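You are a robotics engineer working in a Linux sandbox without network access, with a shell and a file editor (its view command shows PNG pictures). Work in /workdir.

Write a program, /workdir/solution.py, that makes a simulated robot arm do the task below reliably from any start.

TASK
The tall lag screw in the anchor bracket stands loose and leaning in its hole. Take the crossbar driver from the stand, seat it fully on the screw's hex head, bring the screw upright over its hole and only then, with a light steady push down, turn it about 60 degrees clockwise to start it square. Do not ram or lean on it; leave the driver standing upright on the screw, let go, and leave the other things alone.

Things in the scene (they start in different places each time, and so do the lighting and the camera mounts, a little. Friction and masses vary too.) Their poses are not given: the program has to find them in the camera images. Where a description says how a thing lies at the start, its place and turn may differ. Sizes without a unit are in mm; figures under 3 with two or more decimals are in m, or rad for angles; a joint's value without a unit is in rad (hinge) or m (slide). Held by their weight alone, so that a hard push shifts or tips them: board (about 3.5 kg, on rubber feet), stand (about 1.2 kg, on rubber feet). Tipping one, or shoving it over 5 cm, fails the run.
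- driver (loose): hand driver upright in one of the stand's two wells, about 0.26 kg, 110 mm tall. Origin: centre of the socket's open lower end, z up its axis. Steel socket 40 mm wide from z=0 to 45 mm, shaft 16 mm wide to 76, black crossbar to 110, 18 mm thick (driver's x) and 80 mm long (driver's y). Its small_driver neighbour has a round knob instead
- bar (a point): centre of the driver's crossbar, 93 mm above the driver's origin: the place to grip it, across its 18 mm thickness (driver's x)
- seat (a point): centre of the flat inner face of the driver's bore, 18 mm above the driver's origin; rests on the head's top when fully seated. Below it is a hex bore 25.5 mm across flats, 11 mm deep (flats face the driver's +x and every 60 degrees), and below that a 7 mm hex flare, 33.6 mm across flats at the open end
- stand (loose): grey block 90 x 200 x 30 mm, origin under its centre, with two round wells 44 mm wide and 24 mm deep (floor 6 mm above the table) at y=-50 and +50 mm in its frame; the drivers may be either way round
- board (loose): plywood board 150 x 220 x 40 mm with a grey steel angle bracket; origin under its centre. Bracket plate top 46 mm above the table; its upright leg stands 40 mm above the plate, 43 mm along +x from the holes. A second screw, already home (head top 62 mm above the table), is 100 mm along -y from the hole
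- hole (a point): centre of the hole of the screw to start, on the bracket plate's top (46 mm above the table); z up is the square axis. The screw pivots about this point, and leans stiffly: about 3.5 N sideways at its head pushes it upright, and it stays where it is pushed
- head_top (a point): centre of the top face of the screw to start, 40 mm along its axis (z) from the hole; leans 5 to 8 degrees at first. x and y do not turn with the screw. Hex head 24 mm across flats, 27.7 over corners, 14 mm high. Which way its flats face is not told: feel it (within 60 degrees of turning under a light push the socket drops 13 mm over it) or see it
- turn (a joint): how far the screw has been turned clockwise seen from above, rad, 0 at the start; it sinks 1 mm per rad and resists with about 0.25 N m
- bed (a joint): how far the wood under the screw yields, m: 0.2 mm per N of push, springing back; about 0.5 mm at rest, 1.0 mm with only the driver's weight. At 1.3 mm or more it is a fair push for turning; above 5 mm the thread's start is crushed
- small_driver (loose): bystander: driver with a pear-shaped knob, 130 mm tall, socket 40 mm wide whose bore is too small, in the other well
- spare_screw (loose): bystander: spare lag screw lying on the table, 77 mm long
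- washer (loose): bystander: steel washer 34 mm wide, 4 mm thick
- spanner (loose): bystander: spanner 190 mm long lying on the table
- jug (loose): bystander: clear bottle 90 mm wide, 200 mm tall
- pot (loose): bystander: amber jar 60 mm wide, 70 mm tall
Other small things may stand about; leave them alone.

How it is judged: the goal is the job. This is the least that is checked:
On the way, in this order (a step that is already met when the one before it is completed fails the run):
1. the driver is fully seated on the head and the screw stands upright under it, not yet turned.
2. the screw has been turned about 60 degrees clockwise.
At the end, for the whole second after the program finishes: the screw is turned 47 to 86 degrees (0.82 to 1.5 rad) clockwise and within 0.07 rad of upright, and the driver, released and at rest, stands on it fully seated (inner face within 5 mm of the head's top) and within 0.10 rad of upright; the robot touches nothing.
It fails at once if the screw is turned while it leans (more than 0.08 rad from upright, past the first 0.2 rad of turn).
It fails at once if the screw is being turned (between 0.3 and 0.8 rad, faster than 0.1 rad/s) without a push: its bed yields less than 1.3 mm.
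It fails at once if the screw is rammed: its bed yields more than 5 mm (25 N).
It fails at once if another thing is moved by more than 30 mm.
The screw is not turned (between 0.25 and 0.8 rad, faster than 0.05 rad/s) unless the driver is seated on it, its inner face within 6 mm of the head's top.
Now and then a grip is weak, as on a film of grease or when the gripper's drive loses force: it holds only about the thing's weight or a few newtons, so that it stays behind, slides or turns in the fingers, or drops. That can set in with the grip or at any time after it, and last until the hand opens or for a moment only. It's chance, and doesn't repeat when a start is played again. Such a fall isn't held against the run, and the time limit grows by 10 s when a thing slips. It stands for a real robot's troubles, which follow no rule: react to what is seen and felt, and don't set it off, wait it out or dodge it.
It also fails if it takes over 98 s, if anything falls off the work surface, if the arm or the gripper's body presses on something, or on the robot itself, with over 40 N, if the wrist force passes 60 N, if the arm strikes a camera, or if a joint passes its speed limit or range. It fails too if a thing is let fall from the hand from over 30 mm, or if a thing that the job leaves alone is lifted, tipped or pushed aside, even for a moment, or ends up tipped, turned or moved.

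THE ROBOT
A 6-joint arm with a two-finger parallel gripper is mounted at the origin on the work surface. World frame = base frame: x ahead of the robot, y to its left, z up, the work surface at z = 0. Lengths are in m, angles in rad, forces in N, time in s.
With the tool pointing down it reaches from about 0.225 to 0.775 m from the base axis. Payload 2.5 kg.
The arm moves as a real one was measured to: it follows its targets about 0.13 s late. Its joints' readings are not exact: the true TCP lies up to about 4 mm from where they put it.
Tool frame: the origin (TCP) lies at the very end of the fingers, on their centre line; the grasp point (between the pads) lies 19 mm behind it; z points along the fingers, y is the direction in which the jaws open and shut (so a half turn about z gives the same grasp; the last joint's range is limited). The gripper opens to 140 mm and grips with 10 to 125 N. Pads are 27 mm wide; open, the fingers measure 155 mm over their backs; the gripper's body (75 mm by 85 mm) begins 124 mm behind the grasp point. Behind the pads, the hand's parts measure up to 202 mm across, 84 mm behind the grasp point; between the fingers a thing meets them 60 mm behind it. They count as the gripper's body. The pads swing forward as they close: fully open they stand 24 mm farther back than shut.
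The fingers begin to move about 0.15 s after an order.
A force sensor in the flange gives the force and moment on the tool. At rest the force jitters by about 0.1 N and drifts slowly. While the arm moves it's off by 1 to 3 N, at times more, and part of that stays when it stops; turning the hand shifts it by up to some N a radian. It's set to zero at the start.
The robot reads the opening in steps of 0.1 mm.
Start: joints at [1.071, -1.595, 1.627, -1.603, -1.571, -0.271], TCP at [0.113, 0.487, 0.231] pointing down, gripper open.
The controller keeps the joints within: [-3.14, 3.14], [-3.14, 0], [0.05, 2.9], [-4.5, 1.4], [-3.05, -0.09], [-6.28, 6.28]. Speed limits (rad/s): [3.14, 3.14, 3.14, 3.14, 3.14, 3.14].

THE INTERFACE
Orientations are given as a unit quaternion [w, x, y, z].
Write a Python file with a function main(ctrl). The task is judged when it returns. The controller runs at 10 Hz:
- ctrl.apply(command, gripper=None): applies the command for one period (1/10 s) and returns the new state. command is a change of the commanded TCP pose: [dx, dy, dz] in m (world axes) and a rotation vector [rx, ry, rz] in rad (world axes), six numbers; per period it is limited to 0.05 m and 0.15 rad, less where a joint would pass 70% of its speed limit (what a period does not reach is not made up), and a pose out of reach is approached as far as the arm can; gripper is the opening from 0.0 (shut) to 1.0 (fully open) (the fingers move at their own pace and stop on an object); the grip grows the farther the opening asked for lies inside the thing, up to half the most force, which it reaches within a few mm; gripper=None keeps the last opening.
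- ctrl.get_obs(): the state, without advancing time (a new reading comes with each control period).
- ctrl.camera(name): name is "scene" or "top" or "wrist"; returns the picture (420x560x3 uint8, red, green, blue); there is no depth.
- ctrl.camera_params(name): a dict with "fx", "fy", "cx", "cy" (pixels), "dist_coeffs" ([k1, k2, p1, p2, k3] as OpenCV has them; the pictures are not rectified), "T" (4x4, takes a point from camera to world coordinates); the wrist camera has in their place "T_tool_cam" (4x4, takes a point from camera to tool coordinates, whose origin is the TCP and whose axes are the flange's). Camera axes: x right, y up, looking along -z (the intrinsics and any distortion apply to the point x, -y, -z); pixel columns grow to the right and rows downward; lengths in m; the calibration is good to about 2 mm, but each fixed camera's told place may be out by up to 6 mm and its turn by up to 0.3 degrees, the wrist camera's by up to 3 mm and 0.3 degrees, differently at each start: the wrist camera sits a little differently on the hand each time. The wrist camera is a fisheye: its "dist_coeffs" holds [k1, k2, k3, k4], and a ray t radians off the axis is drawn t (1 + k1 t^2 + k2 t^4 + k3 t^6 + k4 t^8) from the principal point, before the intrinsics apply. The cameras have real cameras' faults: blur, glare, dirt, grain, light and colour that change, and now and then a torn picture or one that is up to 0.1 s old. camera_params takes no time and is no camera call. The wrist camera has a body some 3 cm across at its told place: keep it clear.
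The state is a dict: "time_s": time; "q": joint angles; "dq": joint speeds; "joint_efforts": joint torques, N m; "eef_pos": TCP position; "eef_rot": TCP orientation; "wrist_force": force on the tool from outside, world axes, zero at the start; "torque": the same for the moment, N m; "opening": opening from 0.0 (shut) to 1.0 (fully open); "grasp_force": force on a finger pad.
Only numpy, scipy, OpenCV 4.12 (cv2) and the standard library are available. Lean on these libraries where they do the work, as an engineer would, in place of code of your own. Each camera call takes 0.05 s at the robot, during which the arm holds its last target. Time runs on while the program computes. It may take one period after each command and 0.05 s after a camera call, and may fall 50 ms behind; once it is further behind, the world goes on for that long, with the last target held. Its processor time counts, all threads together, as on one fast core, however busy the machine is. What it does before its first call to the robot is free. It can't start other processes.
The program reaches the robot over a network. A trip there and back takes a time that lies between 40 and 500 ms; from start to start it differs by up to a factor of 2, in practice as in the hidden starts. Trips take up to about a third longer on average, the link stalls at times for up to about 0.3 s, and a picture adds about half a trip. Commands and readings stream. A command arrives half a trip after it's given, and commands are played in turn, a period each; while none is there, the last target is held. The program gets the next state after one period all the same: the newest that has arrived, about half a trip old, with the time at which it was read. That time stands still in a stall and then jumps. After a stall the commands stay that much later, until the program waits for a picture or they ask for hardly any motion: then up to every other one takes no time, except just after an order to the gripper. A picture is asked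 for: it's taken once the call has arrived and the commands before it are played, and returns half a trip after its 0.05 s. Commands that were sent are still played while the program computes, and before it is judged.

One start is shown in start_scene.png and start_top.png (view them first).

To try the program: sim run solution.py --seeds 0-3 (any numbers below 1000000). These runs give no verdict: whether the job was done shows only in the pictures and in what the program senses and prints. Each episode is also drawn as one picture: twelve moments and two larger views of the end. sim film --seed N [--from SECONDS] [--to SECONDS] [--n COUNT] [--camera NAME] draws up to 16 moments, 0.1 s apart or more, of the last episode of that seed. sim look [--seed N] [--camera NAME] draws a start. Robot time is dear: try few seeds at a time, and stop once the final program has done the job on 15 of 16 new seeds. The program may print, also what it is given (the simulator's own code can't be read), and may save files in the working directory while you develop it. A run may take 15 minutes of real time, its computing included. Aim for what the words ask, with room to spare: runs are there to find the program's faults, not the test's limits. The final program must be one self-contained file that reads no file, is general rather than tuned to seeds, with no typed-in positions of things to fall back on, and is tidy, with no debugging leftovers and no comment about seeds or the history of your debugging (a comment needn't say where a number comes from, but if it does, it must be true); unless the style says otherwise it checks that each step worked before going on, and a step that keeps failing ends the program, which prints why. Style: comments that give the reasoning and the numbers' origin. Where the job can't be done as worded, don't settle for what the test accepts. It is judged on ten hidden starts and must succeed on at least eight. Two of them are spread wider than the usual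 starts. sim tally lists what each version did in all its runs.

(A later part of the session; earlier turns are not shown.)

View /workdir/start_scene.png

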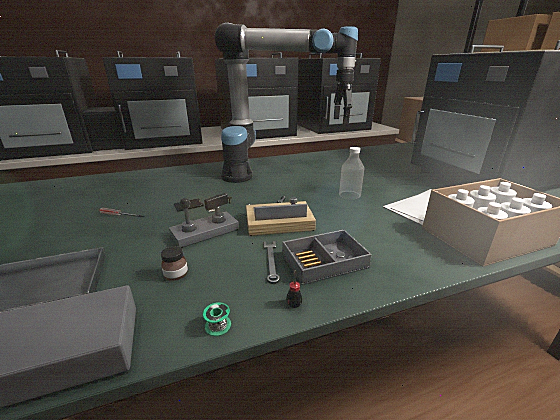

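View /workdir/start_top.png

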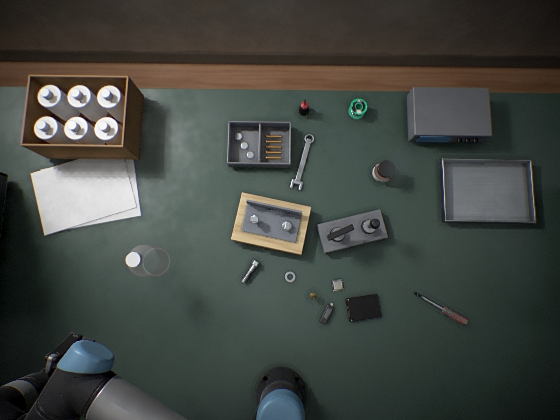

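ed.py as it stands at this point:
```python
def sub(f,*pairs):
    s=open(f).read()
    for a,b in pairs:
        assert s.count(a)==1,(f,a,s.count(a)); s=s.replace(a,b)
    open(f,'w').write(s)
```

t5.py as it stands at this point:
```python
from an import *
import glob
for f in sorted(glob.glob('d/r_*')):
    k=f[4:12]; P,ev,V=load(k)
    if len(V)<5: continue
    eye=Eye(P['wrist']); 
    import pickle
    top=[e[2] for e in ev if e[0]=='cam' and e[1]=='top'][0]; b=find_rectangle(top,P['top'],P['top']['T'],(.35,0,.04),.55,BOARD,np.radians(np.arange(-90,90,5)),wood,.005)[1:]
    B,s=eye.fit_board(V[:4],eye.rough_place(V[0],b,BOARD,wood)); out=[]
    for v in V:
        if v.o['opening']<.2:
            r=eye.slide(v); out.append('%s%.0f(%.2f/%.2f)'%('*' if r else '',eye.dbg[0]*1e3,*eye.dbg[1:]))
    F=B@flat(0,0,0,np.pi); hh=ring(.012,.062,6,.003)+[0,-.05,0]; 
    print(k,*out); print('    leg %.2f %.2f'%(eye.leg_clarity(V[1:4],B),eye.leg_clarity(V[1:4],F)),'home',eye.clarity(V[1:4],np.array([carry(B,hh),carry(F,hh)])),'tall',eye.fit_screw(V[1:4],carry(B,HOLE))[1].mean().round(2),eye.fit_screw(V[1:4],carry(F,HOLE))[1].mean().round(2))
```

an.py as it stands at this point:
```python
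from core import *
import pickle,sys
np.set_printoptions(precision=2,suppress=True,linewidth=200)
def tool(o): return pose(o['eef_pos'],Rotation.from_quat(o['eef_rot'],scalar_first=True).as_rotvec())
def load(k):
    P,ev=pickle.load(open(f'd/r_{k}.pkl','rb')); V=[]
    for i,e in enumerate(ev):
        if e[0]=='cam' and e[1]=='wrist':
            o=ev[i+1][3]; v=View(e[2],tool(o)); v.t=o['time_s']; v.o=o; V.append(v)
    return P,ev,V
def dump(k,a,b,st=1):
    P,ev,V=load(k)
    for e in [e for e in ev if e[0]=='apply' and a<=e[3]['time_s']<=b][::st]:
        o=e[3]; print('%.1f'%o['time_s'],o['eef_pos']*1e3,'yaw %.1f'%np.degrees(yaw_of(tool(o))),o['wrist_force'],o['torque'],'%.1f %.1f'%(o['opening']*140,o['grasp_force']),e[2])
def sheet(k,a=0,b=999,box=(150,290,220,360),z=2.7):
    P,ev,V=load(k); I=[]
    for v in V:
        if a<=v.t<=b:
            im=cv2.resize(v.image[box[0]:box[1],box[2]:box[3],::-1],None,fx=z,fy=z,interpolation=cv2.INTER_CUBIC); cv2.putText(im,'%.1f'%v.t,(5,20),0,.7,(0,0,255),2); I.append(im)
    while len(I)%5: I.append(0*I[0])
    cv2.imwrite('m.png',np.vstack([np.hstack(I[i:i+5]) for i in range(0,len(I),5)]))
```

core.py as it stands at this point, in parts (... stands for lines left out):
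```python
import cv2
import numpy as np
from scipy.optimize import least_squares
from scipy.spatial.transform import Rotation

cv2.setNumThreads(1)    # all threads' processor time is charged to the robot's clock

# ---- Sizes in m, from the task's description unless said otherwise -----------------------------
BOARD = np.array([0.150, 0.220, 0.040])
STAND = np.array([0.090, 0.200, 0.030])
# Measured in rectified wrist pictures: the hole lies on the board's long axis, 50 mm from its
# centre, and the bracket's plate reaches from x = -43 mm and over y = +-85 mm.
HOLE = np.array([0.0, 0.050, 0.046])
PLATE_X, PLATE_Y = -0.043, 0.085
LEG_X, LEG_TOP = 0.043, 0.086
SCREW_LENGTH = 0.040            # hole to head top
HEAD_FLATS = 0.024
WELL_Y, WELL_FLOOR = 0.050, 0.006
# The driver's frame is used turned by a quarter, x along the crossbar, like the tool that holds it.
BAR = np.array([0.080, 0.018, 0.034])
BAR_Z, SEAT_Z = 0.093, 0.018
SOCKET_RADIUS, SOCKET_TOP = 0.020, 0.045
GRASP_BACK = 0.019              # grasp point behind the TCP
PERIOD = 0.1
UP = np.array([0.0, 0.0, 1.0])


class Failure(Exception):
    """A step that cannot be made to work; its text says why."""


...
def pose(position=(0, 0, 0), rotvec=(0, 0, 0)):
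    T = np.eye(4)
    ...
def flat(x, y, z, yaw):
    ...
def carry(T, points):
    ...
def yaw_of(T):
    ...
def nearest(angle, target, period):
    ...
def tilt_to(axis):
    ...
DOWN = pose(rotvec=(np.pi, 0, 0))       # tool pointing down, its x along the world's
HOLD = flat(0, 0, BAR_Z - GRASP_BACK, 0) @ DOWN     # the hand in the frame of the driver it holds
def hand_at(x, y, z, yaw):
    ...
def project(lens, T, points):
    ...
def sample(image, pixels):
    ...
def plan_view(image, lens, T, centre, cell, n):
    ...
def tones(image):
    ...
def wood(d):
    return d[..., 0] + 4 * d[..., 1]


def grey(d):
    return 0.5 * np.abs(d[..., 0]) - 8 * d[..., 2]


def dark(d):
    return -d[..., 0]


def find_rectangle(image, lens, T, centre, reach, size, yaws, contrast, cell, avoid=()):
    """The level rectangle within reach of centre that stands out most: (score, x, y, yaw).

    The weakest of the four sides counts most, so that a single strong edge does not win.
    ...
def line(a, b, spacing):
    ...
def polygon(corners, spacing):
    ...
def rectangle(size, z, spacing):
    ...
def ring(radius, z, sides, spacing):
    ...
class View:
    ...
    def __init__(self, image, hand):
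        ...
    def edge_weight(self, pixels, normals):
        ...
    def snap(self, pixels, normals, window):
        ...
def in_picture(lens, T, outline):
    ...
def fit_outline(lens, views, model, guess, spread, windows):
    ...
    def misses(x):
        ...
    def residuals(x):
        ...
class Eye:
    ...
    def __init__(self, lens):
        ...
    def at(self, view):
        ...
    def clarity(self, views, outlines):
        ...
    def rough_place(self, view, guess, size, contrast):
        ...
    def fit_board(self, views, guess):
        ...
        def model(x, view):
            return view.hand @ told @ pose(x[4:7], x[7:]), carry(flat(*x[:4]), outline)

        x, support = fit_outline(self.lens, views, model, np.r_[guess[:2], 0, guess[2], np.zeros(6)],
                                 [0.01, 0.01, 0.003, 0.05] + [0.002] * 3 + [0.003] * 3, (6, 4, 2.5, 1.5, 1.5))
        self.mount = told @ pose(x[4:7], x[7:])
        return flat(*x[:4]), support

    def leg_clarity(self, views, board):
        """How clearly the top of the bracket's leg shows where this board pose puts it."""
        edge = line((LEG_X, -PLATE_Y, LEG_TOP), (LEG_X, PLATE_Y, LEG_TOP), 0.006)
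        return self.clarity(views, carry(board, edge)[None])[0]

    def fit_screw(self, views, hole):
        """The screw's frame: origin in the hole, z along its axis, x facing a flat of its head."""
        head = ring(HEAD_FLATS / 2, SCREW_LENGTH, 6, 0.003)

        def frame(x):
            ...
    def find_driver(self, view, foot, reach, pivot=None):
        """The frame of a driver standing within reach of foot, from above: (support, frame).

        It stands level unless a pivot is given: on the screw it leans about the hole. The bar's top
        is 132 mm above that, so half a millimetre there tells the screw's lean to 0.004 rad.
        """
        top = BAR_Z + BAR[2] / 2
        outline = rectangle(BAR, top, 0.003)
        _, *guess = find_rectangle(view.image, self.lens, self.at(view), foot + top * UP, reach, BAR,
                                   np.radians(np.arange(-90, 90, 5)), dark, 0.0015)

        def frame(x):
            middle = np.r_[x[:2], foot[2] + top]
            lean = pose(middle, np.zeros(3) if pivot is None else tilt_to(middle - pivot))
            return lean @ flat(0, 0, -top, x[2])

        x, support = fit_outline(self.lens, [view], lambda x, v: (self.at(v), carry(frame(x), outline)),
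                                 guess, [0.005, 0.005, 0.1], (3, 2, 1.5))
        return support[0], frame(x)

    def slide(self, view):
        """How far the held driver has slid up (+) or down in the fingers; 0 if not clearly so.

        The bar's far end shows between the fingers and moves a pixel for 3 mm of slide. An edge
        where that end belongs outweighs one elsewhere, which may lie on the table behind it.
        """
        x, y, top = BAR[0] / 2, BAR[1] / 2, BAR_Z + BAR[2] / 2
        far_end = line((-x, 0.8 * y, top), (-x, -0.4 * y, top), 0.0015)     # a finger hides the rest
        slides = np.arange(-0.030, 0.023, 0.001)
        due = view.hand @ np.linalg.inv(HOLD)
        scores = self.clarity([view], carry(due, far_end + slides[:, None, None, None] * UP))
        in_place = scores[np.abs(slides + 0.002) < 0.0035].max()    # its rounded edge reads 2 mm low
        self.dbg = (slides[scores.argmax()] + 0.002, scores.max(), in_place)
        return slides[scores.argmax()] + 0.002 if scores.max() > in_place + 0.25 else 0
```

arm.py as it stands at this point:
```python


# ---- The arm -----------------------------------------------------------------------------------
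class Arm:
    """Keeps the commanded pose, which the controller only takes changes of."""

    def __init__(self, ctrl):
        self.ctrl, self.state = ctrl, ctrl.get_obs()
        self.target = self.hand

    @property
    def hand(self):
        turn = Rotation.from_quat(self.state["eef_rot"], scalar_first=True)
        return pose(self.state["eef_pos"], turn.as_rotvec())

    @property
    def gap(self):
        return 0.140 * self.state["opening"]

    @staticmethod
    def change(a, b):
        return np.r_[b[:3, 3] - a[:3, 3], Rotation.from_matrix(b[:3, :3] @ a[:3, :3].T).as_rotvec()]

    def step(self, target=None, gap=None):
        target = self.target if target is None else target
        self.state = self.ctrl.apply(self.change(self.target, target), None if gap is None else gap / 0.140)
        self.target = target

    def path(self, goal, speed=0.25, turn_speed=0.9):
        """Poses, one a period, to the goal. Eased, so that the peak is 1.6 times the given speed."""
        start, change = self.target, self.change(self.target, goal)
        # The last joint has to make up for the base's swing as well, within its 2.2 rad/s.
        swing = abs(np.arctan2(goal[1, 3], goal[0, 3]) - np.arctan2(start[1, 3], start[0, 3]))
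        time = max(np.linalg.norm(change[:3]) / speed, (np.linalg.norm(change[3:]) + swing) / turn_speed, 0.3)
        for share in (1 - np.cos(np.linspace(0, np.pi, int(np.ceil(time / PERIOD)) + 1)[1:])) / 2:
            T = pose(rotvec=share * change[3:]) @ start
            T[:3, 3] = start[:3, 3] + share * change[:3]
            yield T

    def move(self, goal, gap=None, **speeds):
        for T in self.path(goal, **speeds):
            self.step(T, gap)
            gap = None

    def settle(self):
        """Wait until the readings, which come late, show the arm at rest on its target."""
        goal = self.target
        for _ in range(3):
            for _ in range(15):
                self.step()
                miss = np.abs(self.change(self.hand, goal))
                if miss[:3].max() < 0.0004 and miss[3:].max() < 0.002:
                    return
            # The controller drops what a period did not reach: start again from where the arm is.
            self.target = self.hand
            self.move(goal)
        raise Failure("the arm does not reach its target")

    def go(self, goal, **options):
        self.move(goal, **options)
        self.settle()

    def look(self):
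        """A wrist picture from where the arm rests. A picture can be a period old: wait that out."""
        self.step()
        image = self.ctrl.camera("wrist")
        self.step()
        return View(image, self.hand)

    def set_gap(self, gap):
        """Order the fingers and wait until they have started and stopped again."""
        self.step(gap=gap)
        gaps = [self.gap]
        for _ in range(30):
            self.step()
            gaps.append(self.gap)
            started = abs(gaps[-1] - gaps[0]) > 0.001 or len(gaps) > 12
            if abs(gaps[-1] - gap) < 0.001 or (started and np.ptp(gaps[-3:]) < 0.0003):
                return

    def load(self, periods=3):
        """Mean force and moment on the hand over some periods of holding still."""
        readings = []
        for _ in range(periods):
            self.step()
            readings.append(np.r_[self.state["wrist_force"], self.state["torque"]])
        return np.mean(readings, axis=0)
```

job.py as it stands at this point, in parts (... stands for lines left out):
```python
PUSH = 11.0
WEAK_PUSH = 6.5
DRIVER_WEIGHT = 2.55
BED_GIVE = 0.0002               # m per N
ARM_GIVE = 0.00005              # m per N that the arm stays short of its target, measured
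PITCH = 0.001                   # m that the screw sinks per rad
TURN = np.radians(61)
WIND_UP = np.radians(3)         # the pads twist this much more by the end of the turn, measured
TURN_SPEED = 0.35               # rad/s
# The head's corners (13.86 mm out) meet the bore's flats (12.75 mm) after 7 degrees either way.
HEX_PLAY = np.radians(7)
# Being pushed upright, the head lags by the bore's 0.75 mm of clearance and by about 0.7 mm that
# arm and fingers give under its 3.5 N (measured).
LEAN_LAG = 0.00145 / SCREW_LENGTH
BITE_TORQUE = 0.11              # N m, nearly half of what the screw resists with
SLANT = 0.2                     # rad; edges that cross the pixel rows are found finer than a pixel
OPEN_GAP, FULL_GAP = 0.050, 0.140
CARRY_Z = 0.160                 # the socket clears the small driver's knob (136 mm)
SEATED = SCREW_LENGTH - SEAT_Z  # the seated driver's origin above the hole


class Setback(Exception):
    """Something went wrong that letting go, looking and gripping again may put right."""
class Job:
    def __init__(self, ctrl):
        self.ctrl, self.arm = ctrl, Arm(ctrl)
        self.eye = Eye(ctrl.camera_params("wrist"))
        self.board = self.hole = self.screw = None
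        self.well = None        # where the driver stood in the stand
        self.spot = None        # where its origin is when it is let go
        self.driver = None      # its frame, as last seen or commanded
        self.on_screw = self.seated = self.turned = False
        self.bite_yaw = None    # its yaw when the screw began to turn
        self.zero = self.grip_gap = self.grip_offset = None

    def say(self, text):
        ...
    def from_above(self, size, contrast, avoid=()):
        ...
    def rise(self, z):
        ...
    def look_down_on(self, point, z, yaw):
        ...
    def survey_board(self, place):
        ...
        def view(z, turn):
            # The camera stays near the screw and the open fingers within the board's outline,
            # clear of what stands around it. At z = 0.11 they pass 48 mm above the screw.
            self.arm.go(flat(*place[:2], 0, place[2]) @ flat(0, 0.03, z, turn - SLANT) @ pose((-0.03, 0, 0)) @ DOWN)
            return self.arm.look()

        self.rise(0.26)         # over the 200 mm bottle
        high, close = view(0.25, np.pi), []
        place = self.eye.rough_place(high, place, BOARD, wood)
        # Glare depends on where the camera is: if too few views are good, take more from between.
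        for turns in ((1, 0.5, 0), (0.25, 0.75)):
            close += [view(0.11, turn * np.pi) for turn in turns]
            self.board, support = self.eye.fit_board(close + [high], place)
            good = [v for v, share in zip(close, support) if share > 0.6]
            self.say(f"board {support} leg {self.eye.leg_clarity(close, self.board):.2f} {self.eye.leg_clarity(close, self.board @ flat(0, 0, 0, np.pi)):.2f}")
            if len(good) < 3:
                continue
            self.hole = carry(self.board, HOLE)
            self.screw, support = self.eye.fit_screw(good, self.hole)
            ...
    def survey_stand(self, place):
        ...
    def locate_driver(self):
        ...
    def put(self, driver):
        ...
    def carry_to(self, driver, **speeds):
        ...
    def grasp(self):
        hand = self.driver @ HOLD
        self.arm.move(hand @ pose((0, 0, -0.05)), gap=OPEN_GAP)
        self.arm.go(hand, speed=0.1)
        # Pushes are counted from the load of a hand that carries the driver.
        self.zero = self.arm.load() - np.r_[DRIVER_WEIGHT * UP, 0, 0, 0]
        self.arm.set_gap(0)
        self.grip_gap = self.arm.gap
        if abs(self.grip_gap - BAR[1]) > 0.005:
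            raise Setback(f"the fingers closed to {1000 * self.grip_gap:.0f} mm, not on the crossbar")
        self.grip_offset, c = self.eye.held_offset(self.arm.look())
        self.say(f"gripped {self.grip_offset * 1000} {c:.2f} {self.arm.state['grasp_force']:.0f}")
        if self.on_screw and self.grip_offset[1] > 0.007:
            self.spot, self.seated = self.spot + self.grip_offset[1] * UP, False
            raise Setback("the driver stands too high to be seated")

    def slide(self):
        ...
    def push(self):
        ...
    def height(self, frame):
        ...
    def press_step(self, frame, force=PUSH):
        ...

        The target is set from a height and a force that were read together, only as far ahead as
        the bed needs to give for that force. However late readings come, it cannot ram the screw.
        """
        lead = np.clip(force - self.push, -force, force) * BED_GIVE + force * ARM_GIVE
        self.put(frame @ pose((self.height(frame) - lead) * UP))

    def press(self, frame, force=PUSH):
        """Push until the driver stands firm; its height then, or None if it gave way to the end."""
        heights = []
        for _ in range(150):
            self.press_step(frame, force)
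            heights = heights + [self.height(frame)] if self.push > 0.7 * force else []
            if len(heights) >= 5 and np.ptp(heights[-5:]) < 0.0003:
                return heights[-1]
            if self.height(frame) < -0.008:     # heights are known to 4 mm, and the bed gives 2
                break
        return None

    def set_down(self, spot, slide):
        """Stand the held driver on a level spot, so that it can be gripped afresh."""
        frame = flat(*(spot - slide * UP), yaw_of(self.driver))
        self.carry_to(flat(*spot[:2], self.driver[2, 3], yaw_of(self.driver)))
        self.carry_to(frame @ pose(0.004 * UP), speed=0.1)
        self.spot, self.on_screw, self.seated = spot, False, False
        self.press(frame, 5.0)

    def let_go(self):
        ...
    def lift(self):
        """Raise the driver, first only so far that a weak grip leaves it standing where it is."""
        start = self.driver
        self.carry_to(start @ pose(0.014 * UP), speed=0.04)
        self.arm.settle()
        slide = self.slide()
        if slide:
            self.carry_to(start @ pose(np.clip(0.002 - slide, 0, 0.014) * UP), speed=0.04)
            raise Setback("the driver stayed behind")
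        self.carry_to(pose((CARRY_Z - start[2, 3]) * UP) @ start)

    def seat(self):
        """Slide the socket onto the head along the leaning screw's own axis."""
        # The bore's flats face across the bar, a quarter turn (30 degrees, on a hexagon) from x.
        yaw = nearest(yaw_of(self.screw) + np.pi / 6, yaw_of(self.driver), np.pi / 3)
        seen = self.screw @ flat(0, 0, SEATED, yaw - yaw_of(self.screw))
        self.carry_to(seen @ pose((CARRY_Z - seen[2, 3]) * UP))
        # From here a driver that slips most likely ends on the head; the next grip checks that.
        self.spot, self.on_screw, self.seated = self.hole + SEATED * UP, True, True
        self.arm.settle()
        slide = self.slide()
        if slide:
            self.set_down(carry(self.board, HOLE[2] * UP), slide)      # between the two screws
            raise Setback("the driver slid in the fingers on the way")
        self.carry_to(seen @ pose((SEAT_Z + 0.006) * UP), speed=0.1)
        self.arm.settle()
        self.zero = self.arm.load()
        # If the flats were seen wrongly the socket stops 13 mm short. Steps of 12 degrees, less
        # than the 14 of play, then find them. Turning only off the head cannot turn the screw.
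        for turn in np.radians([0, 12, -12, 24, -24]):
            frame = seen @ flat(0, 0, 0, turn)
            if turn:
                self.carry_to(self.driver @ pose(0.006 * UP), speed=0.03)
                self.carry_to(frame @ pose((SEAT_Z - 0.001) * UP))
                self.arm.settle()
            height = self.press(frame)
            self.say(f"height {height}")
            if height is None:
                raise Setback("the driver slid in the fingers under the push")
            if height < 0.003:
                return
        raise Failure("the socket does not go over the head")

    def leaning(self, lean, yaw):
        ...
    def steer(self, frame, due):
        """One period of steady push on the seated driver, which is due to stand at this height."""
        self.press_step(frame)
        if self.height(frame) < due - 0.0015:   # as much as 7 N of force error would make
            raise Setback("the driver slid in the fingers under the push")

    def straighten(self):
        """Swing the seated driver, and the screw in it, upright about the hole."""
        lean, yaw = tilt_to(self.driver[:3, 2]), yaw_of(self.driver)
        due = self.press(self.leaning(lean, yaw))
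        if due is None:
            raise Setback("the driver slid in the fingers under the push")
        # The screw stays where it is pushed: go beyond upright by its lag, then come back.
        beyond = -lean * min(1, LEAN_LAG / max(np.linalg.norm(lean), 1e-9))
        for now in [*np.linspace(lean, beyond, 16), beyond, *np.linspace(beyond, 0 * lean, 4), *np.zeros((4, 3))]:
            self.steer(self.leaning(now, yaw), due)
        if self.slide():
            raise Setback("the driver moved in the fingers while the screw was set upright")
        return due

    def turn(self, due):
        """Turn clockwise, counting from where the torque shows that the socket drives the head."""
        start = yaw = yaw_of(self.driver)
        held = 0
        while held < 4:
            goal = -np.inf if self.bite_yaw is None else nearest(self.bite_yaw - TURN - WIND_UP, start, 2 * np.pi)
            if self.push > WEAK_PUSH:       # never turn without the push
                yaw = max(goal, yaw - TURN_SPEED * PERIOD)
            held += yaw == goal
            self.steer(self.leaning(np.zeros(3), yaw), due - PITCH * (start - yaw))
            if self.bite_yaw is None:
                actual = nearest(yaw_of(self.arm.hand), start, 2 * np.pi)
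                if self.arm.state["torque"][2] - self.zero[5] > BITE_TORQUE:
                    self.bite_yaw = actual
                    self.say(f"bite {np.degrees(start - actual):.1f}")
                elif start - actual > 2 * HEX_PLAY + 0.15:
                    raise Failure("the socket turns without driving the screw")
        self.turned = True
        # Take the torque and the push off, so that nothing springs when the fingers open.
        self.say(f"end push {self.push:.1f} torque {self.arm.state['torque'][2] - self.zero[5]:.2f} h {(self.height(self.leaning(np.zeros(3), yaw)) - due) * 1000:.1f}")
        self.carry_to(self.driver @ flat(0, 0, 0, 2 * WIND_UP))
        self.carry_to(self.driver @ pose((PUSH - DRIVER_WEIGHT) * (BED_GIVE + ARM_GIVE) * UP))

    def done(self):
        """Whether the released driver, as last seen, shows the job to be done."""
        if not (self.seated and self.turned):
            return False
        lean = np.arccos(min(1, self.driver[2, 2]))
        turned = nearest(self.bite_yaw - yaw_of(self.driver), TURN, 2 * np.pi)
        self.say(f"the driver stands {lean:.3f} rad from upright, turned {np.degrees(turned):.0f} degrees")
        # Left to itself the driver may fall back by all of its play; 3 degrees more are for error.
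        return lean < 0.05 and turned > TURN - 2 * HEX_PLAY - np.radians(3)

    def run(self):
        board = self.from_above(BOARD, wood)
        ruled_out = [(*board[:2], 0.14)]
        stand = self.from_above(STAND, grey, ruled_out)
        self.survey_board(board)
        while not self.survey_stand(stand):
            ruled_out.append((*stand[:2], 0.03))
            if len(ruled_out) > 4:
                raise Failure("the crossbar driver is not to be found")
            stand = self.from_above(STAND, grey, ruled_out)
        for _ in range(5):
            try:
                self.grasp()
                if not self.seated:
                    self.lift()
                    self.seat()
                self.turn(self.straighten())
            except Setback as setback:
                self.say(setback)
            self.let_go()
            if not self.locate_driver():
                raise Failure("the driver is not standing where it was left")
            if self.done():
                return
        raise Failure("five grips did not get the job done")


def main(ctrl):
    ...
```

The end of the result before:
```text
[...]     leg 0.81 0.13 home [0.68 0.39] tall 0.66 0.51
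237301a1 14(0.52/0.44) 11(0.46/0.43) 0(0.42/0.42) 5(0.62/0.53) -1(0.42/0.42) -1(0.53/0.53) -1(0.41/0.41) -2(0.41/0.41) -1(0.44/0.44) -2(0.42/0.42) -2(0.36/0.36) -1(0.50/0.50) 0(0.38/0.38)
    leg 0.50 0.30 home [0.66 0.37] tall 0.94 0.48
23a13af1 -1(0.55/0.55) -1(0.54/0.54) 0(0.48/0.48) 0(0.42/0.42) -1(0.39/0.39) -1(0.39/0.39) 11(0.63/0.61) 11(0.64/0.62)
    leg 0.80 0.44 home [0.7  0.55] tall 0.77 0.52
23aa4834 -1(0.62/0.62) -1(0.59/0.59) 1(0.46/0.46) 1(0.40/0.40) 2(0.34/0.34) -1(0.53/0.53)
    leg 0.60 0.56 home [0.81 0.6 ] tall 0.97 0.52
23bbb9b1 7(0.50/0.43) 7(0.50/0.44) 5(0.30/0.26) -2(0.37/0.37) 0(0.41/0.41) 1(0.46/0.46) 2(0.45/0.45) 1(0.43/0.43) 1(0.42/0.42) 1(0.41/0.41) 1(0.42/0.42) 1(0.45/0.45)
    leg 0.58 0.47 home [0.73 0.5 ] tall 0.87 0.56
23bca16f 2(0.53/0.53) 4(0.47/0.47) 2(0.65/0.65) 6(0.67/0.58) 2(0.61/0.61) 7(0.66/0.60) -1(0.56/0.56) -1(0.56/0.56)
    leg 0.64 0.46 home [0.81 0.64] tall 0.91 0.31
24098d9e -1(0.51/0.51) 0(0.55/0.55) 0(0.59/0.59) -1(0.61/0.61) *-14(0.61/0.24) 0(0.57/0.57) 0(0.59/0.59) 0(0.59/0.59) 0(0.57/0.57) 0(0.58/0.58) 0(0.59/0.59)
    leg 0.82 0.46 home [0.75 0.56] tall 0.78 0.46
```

```bash
cd /workdir; python3 - <<'E'
from ed import sub
s=open('core.py').read()
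i=s.index("    def slide(")
s=s[:i]+'''    def slide(self, view):
        """How far the held driver has slid down in the fingers; 0 if not clearly so.

        The bar's far end shows between the fingers and moves a pixel for 3 mm of slide; being
        rounded it reads 2 mm too much (measured). An edge where that end belongs outweighs one
        elsewhere, which may be a shadow's.
        """
        x, y, top = BAR[0] / 2, BAR[1] / 2, BAR_Z + BAR[2] / 2 - 0.002
        far_end = line((-x, 0.8 * y, top), (-x, -0.4 * y, top), 0.0015)     # a finger hides the rest
        slides = np.arange(-0.003, 0.029, 0.001)
        due = view.hand @ np.linalg.inv(HOLD)
        scores = self.clarity([view], carry(due, far_end - slides[:, None, None, None] * UP))
        self.dbg = (slides[scores.argmax()], scores.max(), scores[slides < 0.0035].max())
        return slides[scores.argmax()] if scores.max() > scores[slides < 0.0035].max() + 0.15 else 0
'''
open('core.py','w').write(s)
sub('core.py',('''    def leg_clarity(self, views, board):
        """How clearly the top of the bracket's leg shows where this board pose puts it."""
        edge = line((LEG_X, -PLATE_Y, LEG_TOP), (LEG_X, PLATE_Y, LEG_TOP), 0.006)
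        return self.clarity(views, carry(board, edge)[None])[0]
''','''    def right_way_round(self, views, board):
        """The board's outline is the same half a turn on; its leg and the second screw are not."""
        leg = line((LEG_X, -LEG_Y, LEG_TOP), (LEG_X, LEG_Y, LEG_TOP), 0.007)
        marks = np.vstack([leg, ring(HEAD_FLATS / 2, 0, 6, 0.003) + HOME_HEAD])
        ways = [board, board @ flat(0, 0, 0, np.pi)]
        scores = self.clarity(views, np.array([carry(way, marks) for way in ways]))
        return ways[int(scores[1] > scores[0] + 0.05)]      # in doubt, the leg is on the far side
'''),
("centre, and the bracket's plate reaches from x = -43 mm and over y = +-85 mm.","centre, the bracket is 170 mm long, and a flat of the second screw's head faces its leg."),
("PLATE_X, PLATE_Y = -0.043, 0.085\nLEG_X, LEG_TOP = 0.043, 0.086","HOME_HEAD = np.array([0.0, -0.050, 0.062])\nLEG_X, LEG_Y, LEG_TOP = 0.043, 0.085, 0.086"),
("SOCKET_RADIUS, SOCKET_TOP = 0.020, 0.045\n",""))
sub('arm.py',
("        self.target = self.hand\n\n    @property","        self.target, self.fresh = self.hand, True\n\n    @property"),
('''        self.state = self.ctrl.apply(self.change(self.target, target), None if gap is None else gap / 0.140)
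        self.target = target
''','''        state = self.ctrl.apply(self.change(self.target, target), None if gap is None else gap / FULL_GAP)
        self.fresh = state["time_s"] > self.state["time_s"]     # a stalled link repeats a reading
        self.state, self.target = state, target
'''),
("return 0.140 *","return FULL_GAP *"),
('''            self.step()
            gaps.append(self.gap)
''','''            self.step()
            if not self.fresh:
                continue
            gaps.append(self.gap)
'''),
("(started and np.ptp","(started and len(gaps) > 3 and np.ptp"))
sub('core.py',("PERIOD = 0.1\n","FULL_GAP = 0.140\nPERIOD = 0.1\n"))
s=open('job.py').read()
a=s.index("        self.grip_offset, c = self.eye.held_offset"); b=s.index("    @property\n    def push")
s=s[:a]+'''        self.check_squeeze()

    def check_squeeze(self):
        if self.arm.state["grasp_force"] < WEAK_SQUEEZE:
            raise Setback(f"the fingers squeeze with only {self.arm.state['grasp_force']:.0f} N")

    def slide(self):
        """How far the hanging driver has slid down, if it shows under two angles of light."""
        self.arm.settle()
        slide = self.eye.slide(self.arm.look())
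        self.say(f"held {np.array(self.eye.dbg)} {self.arm.state['grasp_force']:.0f}")
        if slide:
            before = self.driver
            self.carry_to(before @ flat(0, 0, 0, 0.3))
            self.arm.settle()
            slide = self.eye.slide(self.arm.look())
            self.carry_to(before)
        return slide

'''+s[b:]
open('job.py','w').write(s)
sub('job.py',
("OPEN_GAP, FULL_GAP = 0.050, 0.140","OPEN_GAP = 0.050\nWEAK_SQUEEZE = 35.0             # N; a sound grip reads 62"),
("WIND_UP = np.radians(3)         # the pads twist this much more by the end of the turn, measured","WIND_UP = np.radians(5)         # the hand turns this much more than the head does (measured)"),
("flat(0, 0, 0, 2 * WIND_UP))","flat(0, 0, 0, HEX_PLAY))"),
("self.zero = self.grip_gap = self.grip_offset = None","self.zero = self.grip_gap = None\n        self.weak_pushes = 0"),
('''            self.say(f"board {support} leg {self.eye.leg_clarity(close, self.board):.2f} {self.eye.leg_clarity(close, self.board @ flat(0, 0, 0, np.pi)):.2f}")
''','''            self.say(f"board {support}")
'''),
('''            self.hole = carry(self.board, HOLE)
''','''            self.board = self.eye.right_way_round(good, self.board)
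            place = (*self.board[:2, 3], yaw_of(self.board))
            self.hole = carry(self.board, HOLE)
'''),
('''            heights = heights + [self.height(frame)] if self.push > 0.7 * force else []
''','''            if self.arm.fresh:
                heights = heights + [self.height(frame)] if self.push > 0.7 * PUSH else []
'''),
("def press(self, frame, force=PUSH):","def press(self, frame):"),
("            self.press_step(frame, force)\n","            self.press_step(frame)\n"),
('''        frame = flat(*(spot - slide * UP), yaw_of(self.driver))
        self.carry_to(flat(*spot[:2], self.driver[2, 3], yaw_of(self.driver)))
        self.carry_to(frame @ pose(0.004 * UP), speed=0.1)
        self.spot, self.on_screw, self.seated = spot, False, False
        self.press(frame, 5.0)
''','''        frame = flat(*(spot + slide * UP), yaw_of(self.driver))
        self.spot, self.on_screw = spot, False
        self.carry_to(pose((CARRY_Z - self.driver[2, 3]) * UP) @ self.driver)
        self.carry_to(frame @ pose((CARRY_Z - frame[2, 3]) * UP))
        self.carry_to(frame @ pose(0.006 * UP), speed=0.1)
        self.arm.settle()
        self.zero = self.arm.load()
        # Nothing gives here as the bed does, so creep and stop at the first touch.
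        for _ in range(60):
            self.press_step(frame, 4.0)
            if self.push > 3 or self.height(frame) < -0.006:
                break
        self.put(frame @ pose(self.height(frame) * UP))
'''),
("self.on_screw = self.seated = self.turned = False","self.on_screw = self.turned = False"),
('''        self.arm.settle()
        slide = self.slide()
        if slide:
            self.carry_to(start @ pose(np.clip(0.002 - slide, 0, 0.014) * UP), speed=0.04)
''','''        slide = self.slide()
        if slide or self.arm.state["grasp_force"] < WEAK_SQUEEZE:
            self.carry_to(start @ pose(min(slide + 0.002, 0.014) * UP), speed=0.04)
'''),
('raise Setback("the driver stayed behind")','raise Setback("the grip is too weak to lift the driver")'),
('''        # From here a driver that slips most likely ends on the head; the next grip checks that.
        self.spot, self.on_screw, self.seated = self.hole + SEATED * UP, True, True
        self.arm.settle()
''','''        self.spot, self.on_screw = self.hole + SEATED * UP, True
'''),
("self.set_down(carry(self.board, HOLE[2] * UP), slide)      # between the two screws","self.set_down(between_screws, slide)"),
("        # The bore's flats face","        between_screws = carry(self.board, HOLE[2] * UP)\n        # The bore's flats face"),
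("            if height < 0.003:","            if height < 0.004:      # half way between seated (-2.5 mm under the push) and blocked"),
('''        raise Failure("the socket does not go over the head")''','''        self.set_down(between_screws, 0)
        raise Setback("the socket does not go over the head")'''),
('''        if self.height(frame) < due - 0.0015:   # as much as 7 N of force error would make
''','''        self.check_squeeze()
        self.weak_pushes = self.weak_pushes + self.arm.fresh if self.push < WEAK_PUSH else 0
        # 1.5 mm too low is more than an error of the force reading would make: that takes 6 N.
        if self.weak_pushes > 1 or self.height(frame) < due - 0.0015:
'''),
('''        if self.slide():
            raise Setback("the driver moved in the fingers while the screw was set upright")
''',''),
('raise Failure("the socket turns without','raise Setback("the socket turns without'),
("(self.seated and self.turned)","(self.on_screw and self.turned)"),
("if not self.seated:","if not self.on_screw:"),
)
E
python3 - <<'E'
import re
s=open('/workdir/t5.py').read(); s=s[:s.index("    F=B@")]+"    print(k,*out,np.allclose(eye.right_way_round(V[1:4],B),B),np.allclose(eye.right_way_round(V[1:4],B@flat(0,0,0,np.pi)),B))\n"; open('/workdir/t5.py','w').write(s)
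E
python3 t5.py; cat core.py arm.py job.py rec.py > dev.py; sim run dev.py --seeds 7-14
```

```text
235d2f9e 1(0.51/0.51) -1(0.52/0.52) 5(0.48/0.45) 21(0.50/0.49) 28(0.48/0.48) 20(0.49/0.44) 7(0.62/0.56) 14(0.57/0.54) 22(0.48/0.48) True True
237301a1 -1(0.44/0.44) 1(0.43/0.43) 0(0.42/0.42) -3(0.53/0.53) 1(0.42/0.42) 1(0.53/0.53) 1(0.41/0.41) 2(0.41/0.41) 1(0.44/0.44) 2(0.42/0.42) 2(0.36/0.36) 1(0.50/0.50) 0(0.38/0.38) True True
23a13af1 1(0.55/0.55) 1(0.54/0.54) 0(0.48/0.48) 0(0.42/0.42) 1(0.39/0.39) 1(0.39/0.39) 0(0.61/0.61) 0(0.62/0.62) True True
23aa4834 1(0.62/0.62) 1(0.59/0.59) -1(0.46/0.46) -1(0.40/0.40) -2(0.34/0.34) 1(0.53/0.53) True True
23bbb9b1 2(0.43/0.43) 2(0.44/0.44) 15(0.28/0.26) 2(0.37/0.37) 0(0.41/0.41) -1(0.46/0.46) -2(0.45/0.45) -1(0.43/0.43) -1(0.42/0.42) -1(0.41/0.41) -1(0.42/0.42) -1(0.45/0.45) True True
23bca16f -2(0.53/0.53) -3(0.47/0.47) -2(0.65/0.65) -1(0.58/0.58) -2(0.61/0.61) -1(0.60/0.60) 1(0.56/0.56) 1(0.56/0.56) True True
24098d9e 1(0.51/0.51) 0(0.55/0.55) 0(0.59/0.59) 1(0.61/0.61) *14(0.61/0.24) 0(0.57/0.57) 0(0.59/0.59) 0(0.59/0.59) 0(0.57/0.57) 0(0.58/0.58) 0(0.59/0.59) True True
seed 7: ran (39.24 s, 0.14 s of it while the program computed)
  peaks (forces smoothed over 0.04 s; joint_speed as a share of its limit): {'wrist_N': 9.4, 'joint_speed': 0.45}
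  printed:
    key 23ca2cf0
     11.4 s  board [0.935 1.    0.968 1.   ]
     11.4 s  screw leans 5.5 degrees [0.9   0.867 0.767]
     15.2 s  wells 0.80 0.44
     16.4 s  driver 1.00 [ 0.371  0.297 -0.   ] [0. 0.]
     19.6 s  held [0.001 0.524 0.524] 61
     22.3 s  held [0.001 0.537 0.537] 61
     27.3 s  height -0.002131763634005829
     30.9 s  bite 7.0
     34.3 s  end push 11.7 torque 0.47 h -0.3
     37.9 s  driver 0.91 [-0.004 -0.401  0.018] [-0.    -0.018]
     37.9 s  the driver stands 0.018 rad from upright, turned 58 degrees
seed 8: ran (40.16 s, 0.22 s of it while the program computed)
  peaks (forces smoothed over 0.04 s; joint_speed as a share of its limit): {'wrist_N': 8.87, 'joint_speed': 0.44}
  printed:
    key 24028cf5
     11.6 s  board [0.944 0.992 0.96  1.   ]
     11.6 s  screw leans 5.7 degrees [0.967 0.833 1.   ]
     15.0 s  wells 0.41 0.94
     16.0 s  driver 1.00 [-0.033 -0.83  -0.   ] [0. 0.]
     19.7 s  held [0.    0.863 0.863] 61
     23.4 s  held [0.001 0.713 0.713] 61
     28.2 s  height -0.0022874277857163616
     32.0 s  bite 11.1
     35.4 s  end push 10.1 torque 0.53 h -0.3
     38.8 s  driver 0.97 [ 0.015 -0.146  0.002] [ 0.001 -0.007]
     38.8 s  the driver stands 0.007 rad from upright, turned 58 degrees
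seed 9: stopped at 22.10 s: the arm or the gripper's body pressed on something with over 40 N (22.1 s, 0.33 s of it while the program computed)
  peaks (forces smoothed over 0.04 s; joint_speed as a share of its limit): {'wrist_N': 48.33, 'joint_speed': 0.66}
  printed:
    key 23d904ab
     11.3 s  board [0.935 1.    0.984 1.   ]
     11.3 s  screw leans 6.5 degrees [0.867 0.833 1.   ]
     15.0 s  wells 0.35 0.80
     16.3 s  driver 0.30 [-4.509 27.792 -0.   ] [0. 0.]
     17.1 s  driver 0.32 [-6.006 27.913 -0.   ] [0. 0.]
     20.4 s  wells 0.00 0.20
seed 10: ran (40.47 s, 0.22 s of it while the program computed)
  peaks (forces smoothed over 0.04 s; joint_speed as a share of its limit): {'wrist_N': 8.82, 'joint_speed': 0.44}
  printed:
    key 2393c541
     11.4 s  board [0.935 0.984 0.976 1.   ]
     11.4 s  screw leans 7.1 degrees [0.8   0.8   0.733]
     14.8 s  wells 0.95 0.39
     15.9 s  driver 1.00 [ 0.281 -0.232  0.   ] [0. 0.]
     19.4 s  held [0.002 0.634 0.634] 61
     22.9 s  held [0.    0.847 0.847] 61
     28.1 s  height -0.002447396016225706
     32.0 s  bite 12.8
     35.4 s  end push 9.9 torque 0.36 h -0.7
     39.1 s  driver 0.92 [-0.089 -0.536  0.033] [-0.004 -0.024]
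     39.1 s  the driver stands 0.025 rad from upright, turned 59 degrees
seed 11: ran (39.52 s, 0.22 s of it while the program computed)
  peaks (forces smoothed over 0.04 s; joint_speed as a share of its limit): {'wrist_N': 9.41, 'joint_speed': 0.45}
  printed:
    key 23a2bb79
     11.2 s  board [0.944 0.984 0.976 1.   ]
     11.2 s  screw leans 5.8 degrees [1.    0.933 1.   ]
     14.7 s  wells 0.36 1.00
     15.9 s  driver 1.00 [-0.099 -0.497  0.   ] [0. 0.]
     19.2 s  held [0.001 0.536 0.536] 61
     23.0 s  held [0.   0.65 0.65] 61
     27.6 s  height -0.0023500912506254357
     31.3 s  bite 10.1
     34.7 s  end push 9.7 torque 0.45 h -0.3
     38.2 s  driver 1.00 [0.156 0.084 0.004] [0.007 0.004]
     38.2 s  the driver stands 0.008 rad from upright, turned 58 degrees
seed 12: stopped at 21.25 s: the arm or the gripper's body pressed on something with over 40 N (21.25 s, 0.2 s of it while the program computed)
  peaks (forces smoothed over 0.04 s; joint_speed as a share of its limit): {'wrist_N': 50.13, 'joint_speed': 0.55}
  printed:
    key 23a069ea
     11.1 s  board [0.935 0.992 0.984 1.   ]
     11.1 s  screw leans 6.6 degrees [0.7 0.8 1. ]
     14.4 s  wells 0.50 0.41
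     15.5 s  driver 0.35 [ -1.938 -25.855   0.   ] [0. 0.]
     16.2 s  driver 0.35 [ -2.139 -25.909   0.   ] [0. 0.]
     18.3 s  wells 0.14 0.08
seed 13: ran (42.11 s, 0.21 s of it while the program computed)
  peaks (forces smoothed over 0.04 s; joint_speed as a share of its limit): {'wrist_N': 9.51, 'joint_speed': 0.44}
  printed:
    key 238f6c26
     12.0 s  board [0.903 1.    0.968 1.   ]
     12.0 s  screw leans 5.6 degrees [0.967 0.967 0.933]
     16.0 s  wells 0.94 0.32
     17.3 s  driver 0.97 [-0.01   0.016  0.   ] [0. 0.]
     20.9 s  held [0.005 0.656 0.592] 61
     24.3 s  held [0.005 0.564 0.545] 61
     29.9 s  height -0.0022967913836351994
     33.6 s  bite 8.8
     37.0 s  end push 8.9 torque 0.57 h -0.2
     40.7 s  driver 0.89 [-0.162  0.29   0.013] [-0.007  0.013]
     40.7 s  the driver stands 0.015 rad from upright, turned 58 degrees
seed 14: ran (39.68 s, 0.14 s of it while the program computed)
  peaks (forces smoothed over 0.04 s; joint_speed as a share of its limit): {'wrist_N': 9.94, 'joint_speed': 0.45}
  printed:
    key 238fadb3
     11.3 s  board [0.927 0.984 0.968 0.992]
     11.3 s  screw leans 4.7 degrees [0.833 0.767 0.9  ]
     14.5 s  wells 0.32 0.92
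     15.6 s  driver 0.94 [ 0.264 -1.311 -0.   ] [0. 0.]
     19.1 s  held [-0.002  0.465  0.465] 61
     22.8 s  held [0.    0.409 0.409] 61
     27.5 s  height -0.0023160594400302714
     31.2 s  bite 8.8
     34.6 s  end push 11.2 torque 0.45 h -0.5
     38.3 s  driver 0.88 [ 0.001 -0.191  0.004] [ 0.    -0.009]
     38.3 s  the driver stands 0.009 rad from upright, turned 58 degrees
seed 7 drawn, picture: /workdir/pics/film_22_7.png
seed 8 drawn, picture: /workdir/pics/film_22_8.png
seed 9 drawn, picture: /workdir/pics/film_22_9.png
seed 10 drawn, picture: /workdir/pics/film_22_10.png
seed 11 drawn, picture: /workdir/pics/film_22_11.png
seed 12 drawn, picture: /workdir/pics/film_22_12.png
seed 13 drawn, picture: /workdir/pics/film_22_13.png
seed 14 drawn, picture: /workdir/pics/film_22_14.png
8 run
```

```bash
cd /workdir; python3 -c "
from an import *
R=[]
for k in ('23d904ab','23a069ea'):
    P,ev,V=load(k); top=[e[2] for e in ev if e[0]=='cam' and e[1]=='top']
    R.append(np.hstack([top[2][...,::-1],cv2.resize(V[4].image[90:300,140:420,::-1],None,fx=2,fy=2),cv2.resize(V[5].image[90:300,140:420,::-1],None,fx=2,fy=2)]))
    for v in V[4:]: print(k,v.t,v.hand[:3,3],np.degrees(yaw_of(v.hand)))
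    print(ev[-1][3]['eef_pos'],ev[-1][3]['q'])
cv2.imwrite('m.png',np.vstack(R))"
```

View /workdir/m.png

View /workdir/pics/film_22_12.png

```text
23d904ab 14.9917 [ 0.47 -0.26  0.18] -68.54317031817644
23d904ab 16.3167 [ 0.47 -0.32  0.13] -56.19959672948898
23d904ab 17.0917 [ 0.47 -0.32  0.13] -56.20234694316523
23d904ab 20.3583 [ 0.13 -0.23  0.18] -8.54280109268268
[ 0.11 -0.17  0.19] [-1.72 -2.44  2.2  -1.33 -1.57 -1.79]
23a069ea 14.3917 [ 0.5  -0.07  0.18] -83.53999672650686
23a069ea 15.4583 [ 0.5  -0.02  0.13] -79.38444854352879
23a069ea 16.2167 [ 0.5  -0.02  0.13] -79.38994879686996
23a069ea 18.3167 [ 0.35 -0.06  0.18] -78.54288828740084
[ 0.18 -0.01  0.18] [-0.88 -2.53  2.21 -1.25 -1.57 -0.87]
```

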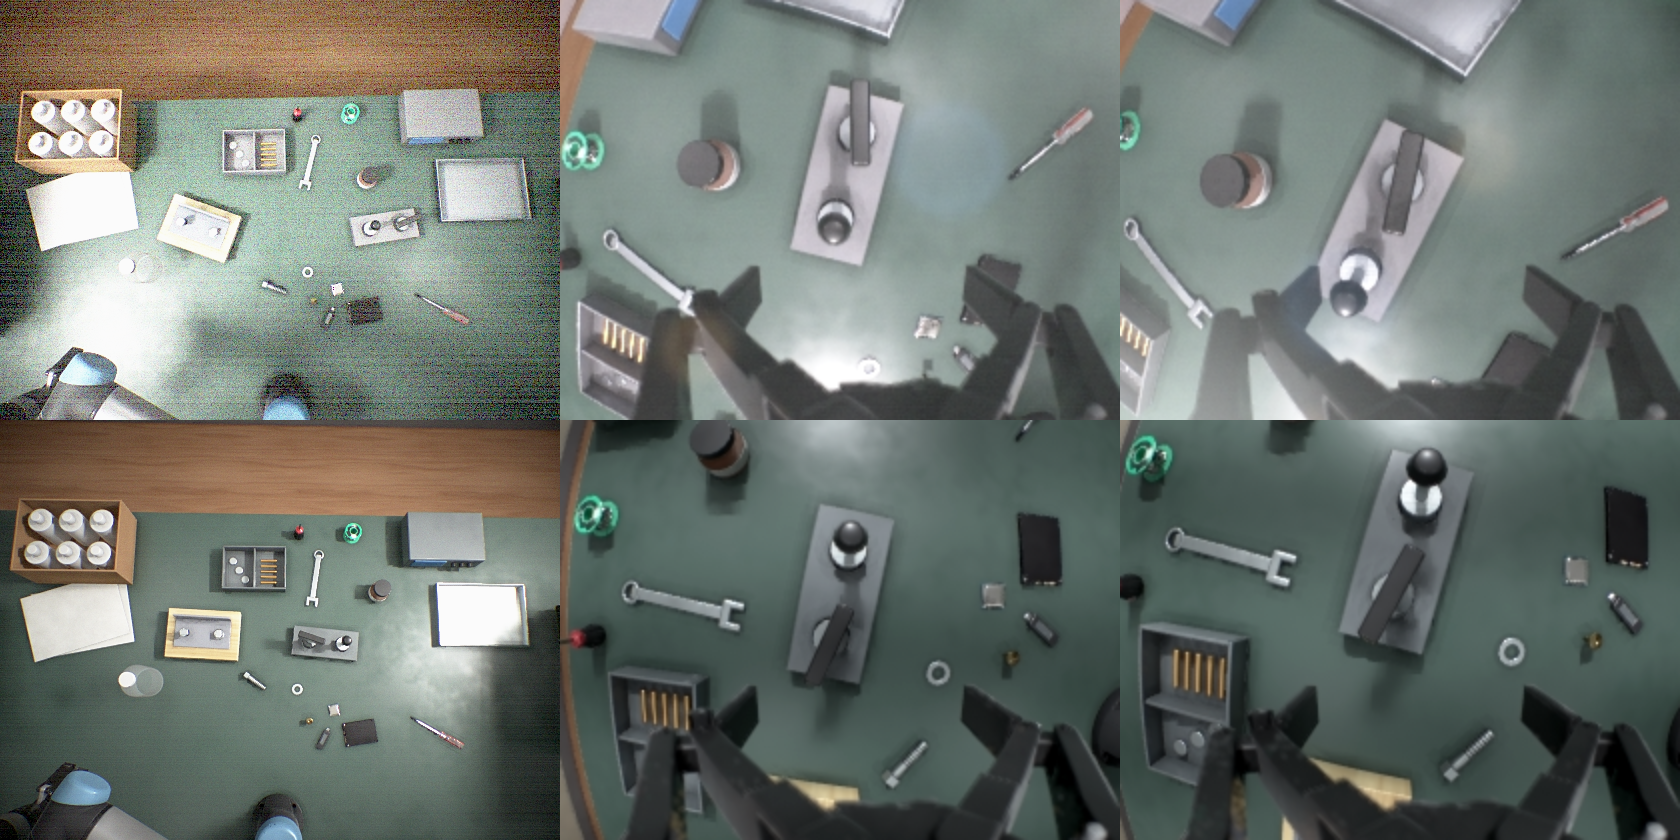

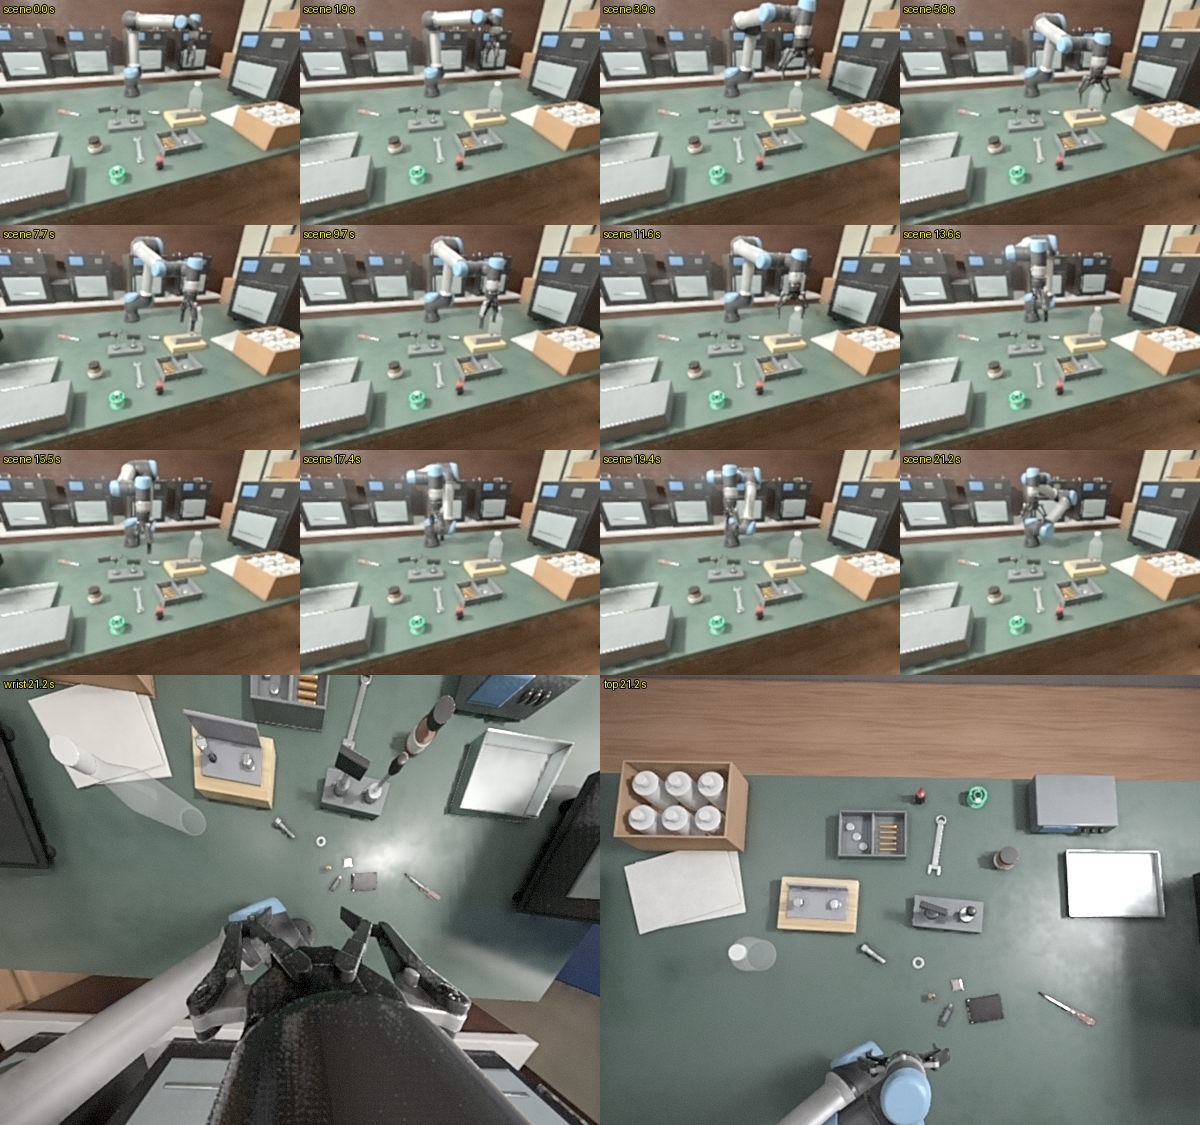

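```bash
cd /workdir; python3 - <<'E'
from ed import sub
sub('core.py',('''def dark(d):
    return -d[..., 0]
''','''def black(d):
    """Mostly darker, but its gloss can outshine the table, so any clear difference counts."""
    size = np.linalg.norm(d * np.float32([1, 1.5, 3]), axis=-1)
    return size / (size + 0.2) * np.where(d[..., 0] < 0, 1, 0.8)
'''),("5)), dark, 0.0015)","4)), black, 0.0015)"))
E
cat > t6.py <<'E'
from an import *
import glob,time
Y=np.radians(np.arange(-90,90,5))
for f in sorted(glob.glob('d/r_*')):
    k=f[4:12]; P,ev,V=load(k)
    if len(V)<5: continue
    eye=Eye(P['wrist']); top=np.mean([e[2] for e in ev if e[0]=='cam' and e[1]=='top'][:2],0); T=P['top']
    b=find_rectangle(top,T,T['T'],(.35,0,.04),.55,BOARD,Y,wood,.005)[1:]; av=[(*b[:2],.14),(0,0,.34)]
    s0=find_rectangle(top,T,T['T'],(.35,0,.03),.55,STAND,Y,grey,.005,av); s=s0[1:]; s1=find_rectangle(top,T,T['T'],(.35,0,.03),.55,STAND,Y,grey,.005,av+[(*s[:2],.05)])
    B,_=eye.fit_board(V[:4],eye.rough_place(V[0],b,BOARD,wood)); h=carry(B,HOLE)
    x,y,t=eye.rough_place(V[4],s,STAND,grey); S=flat(x,y,B[2,3],t)
    F=[eye.find_driver(V[4],carry(S,np.array([0,sd,.006])),.008) for sd in (.05,-.05)]; D=max(F,key=lambda f:f[0])[1]
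    s2,D2=eye.find_driver(V[5],D[:3,3],.028)
    print(k,'top %.2f %.2f'%(s0[0],s1[0]),(np.r_[x,y]-s[:2])*1e3,'wells %.2f %.2f'%(F[0][0],F[1][0]),'%.2f'%s2,carry(np.linalg.inv(S),D2[:3,3])*1e3,(D2-D)[:2,3]*1e3,'end %.2f'%eye.find_driver(V[-1],h+.022*UP,.028,h)[0])
E
python3 t6.py
```

```text
235d2f9e top 1.17 0.44 [ 3.86 -1.04] wells 0.98 0.30 0.98 [ 0.23 49.59  6.  ] [0.24 0.6 ] end 0.91
237301a1 top 1.24 0.59 [9.57 2.9 ] wells 0.18 0.92 1.00 [ -1.07 -50.47   6.  ] [-0.63 -0.86] end 0.44
238f6c26 top 1.39 0.38 [-5.66 -2.82] wells 0.94 0.36 0.97 [ 0.27 48.09  6.  ] [-0.01  0.02] end 0.89
238fadb3 top 0.82 0.44 [ 5.19 -6.41] wells 0.24 0.92 0.94 [ -0.69 -49.32   6.  ] [ 0.27 -1.31] end 0.70
2393c541 top 1.29 0.42 [4.42 0.67] wells 0.95 0.35 1.00 [ 0.07 48.63  6.  ] [ 0.28 -0.23] end 0.92
23a069ea top 0.87 0.41 [ 3.46 -6.33] wells 0.52 0.23 0.36 [-9.21 25.86  6.  ] [ -1.92 -25.83] end 0.92
23a13af1 top 1.22 0.55 [1.79 8.76] wells 0.97 0.32 0.94 [-1.24 47.61  6.  ] [0.41 0.37] end 0.71
23a2bb79 top 0.77 0.27 [ 9.96 -0.89] wells 0.35 1.00 1.00 [ -0.05 -49.32   6.  ] [-0.1 -0.5] end 1.00
23aa4834 top 1.11 0.39 [10.82 -4.36] wells 0.94 0.32 1.00 [-0.37 48.41  6.  ] [0.26 0.05] end 0.92
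23bbb9b1 top 1.37 0.52 [11.47 -4.05] wells 0.95 0.29 0.98 [-0.32 49.26  6.  ] [-0.1  0.5] end 0.98
23bca16f top 1.12 0.35 [ 6.32 -0.17] wells 0.44 0.97 0.98 [  0.07 -50.39   6.  ] [-0.07 -0.84] end 0.48
23ca2cf0 top 1.16 0.42 [2.4 1.5] wells 0.80 0.35 1.00 [-0.89 48.48  6.  ] [0.37 0.3 ] end 0.91
23d904ab top 1.02 0.45 [-3.33 -4.58] wells 0.26 0.85 0.89 [ -1.61 -50.4    6.  ] [-0.47 -1.69] end 0.36
24028cf5 top 1.12 0.43 [5.8  2.52] wells 0.38 0.94 1.00 [ -2.05 -48.8    6.  ] [-0.03 -0.83] end 0.97
24098d9e top 1.54 0.50 [0. 0.] wells 1.00 0.44 0.94 [ 0.77 48.86  6.  ] [0.54 0.53] end 0.85
```

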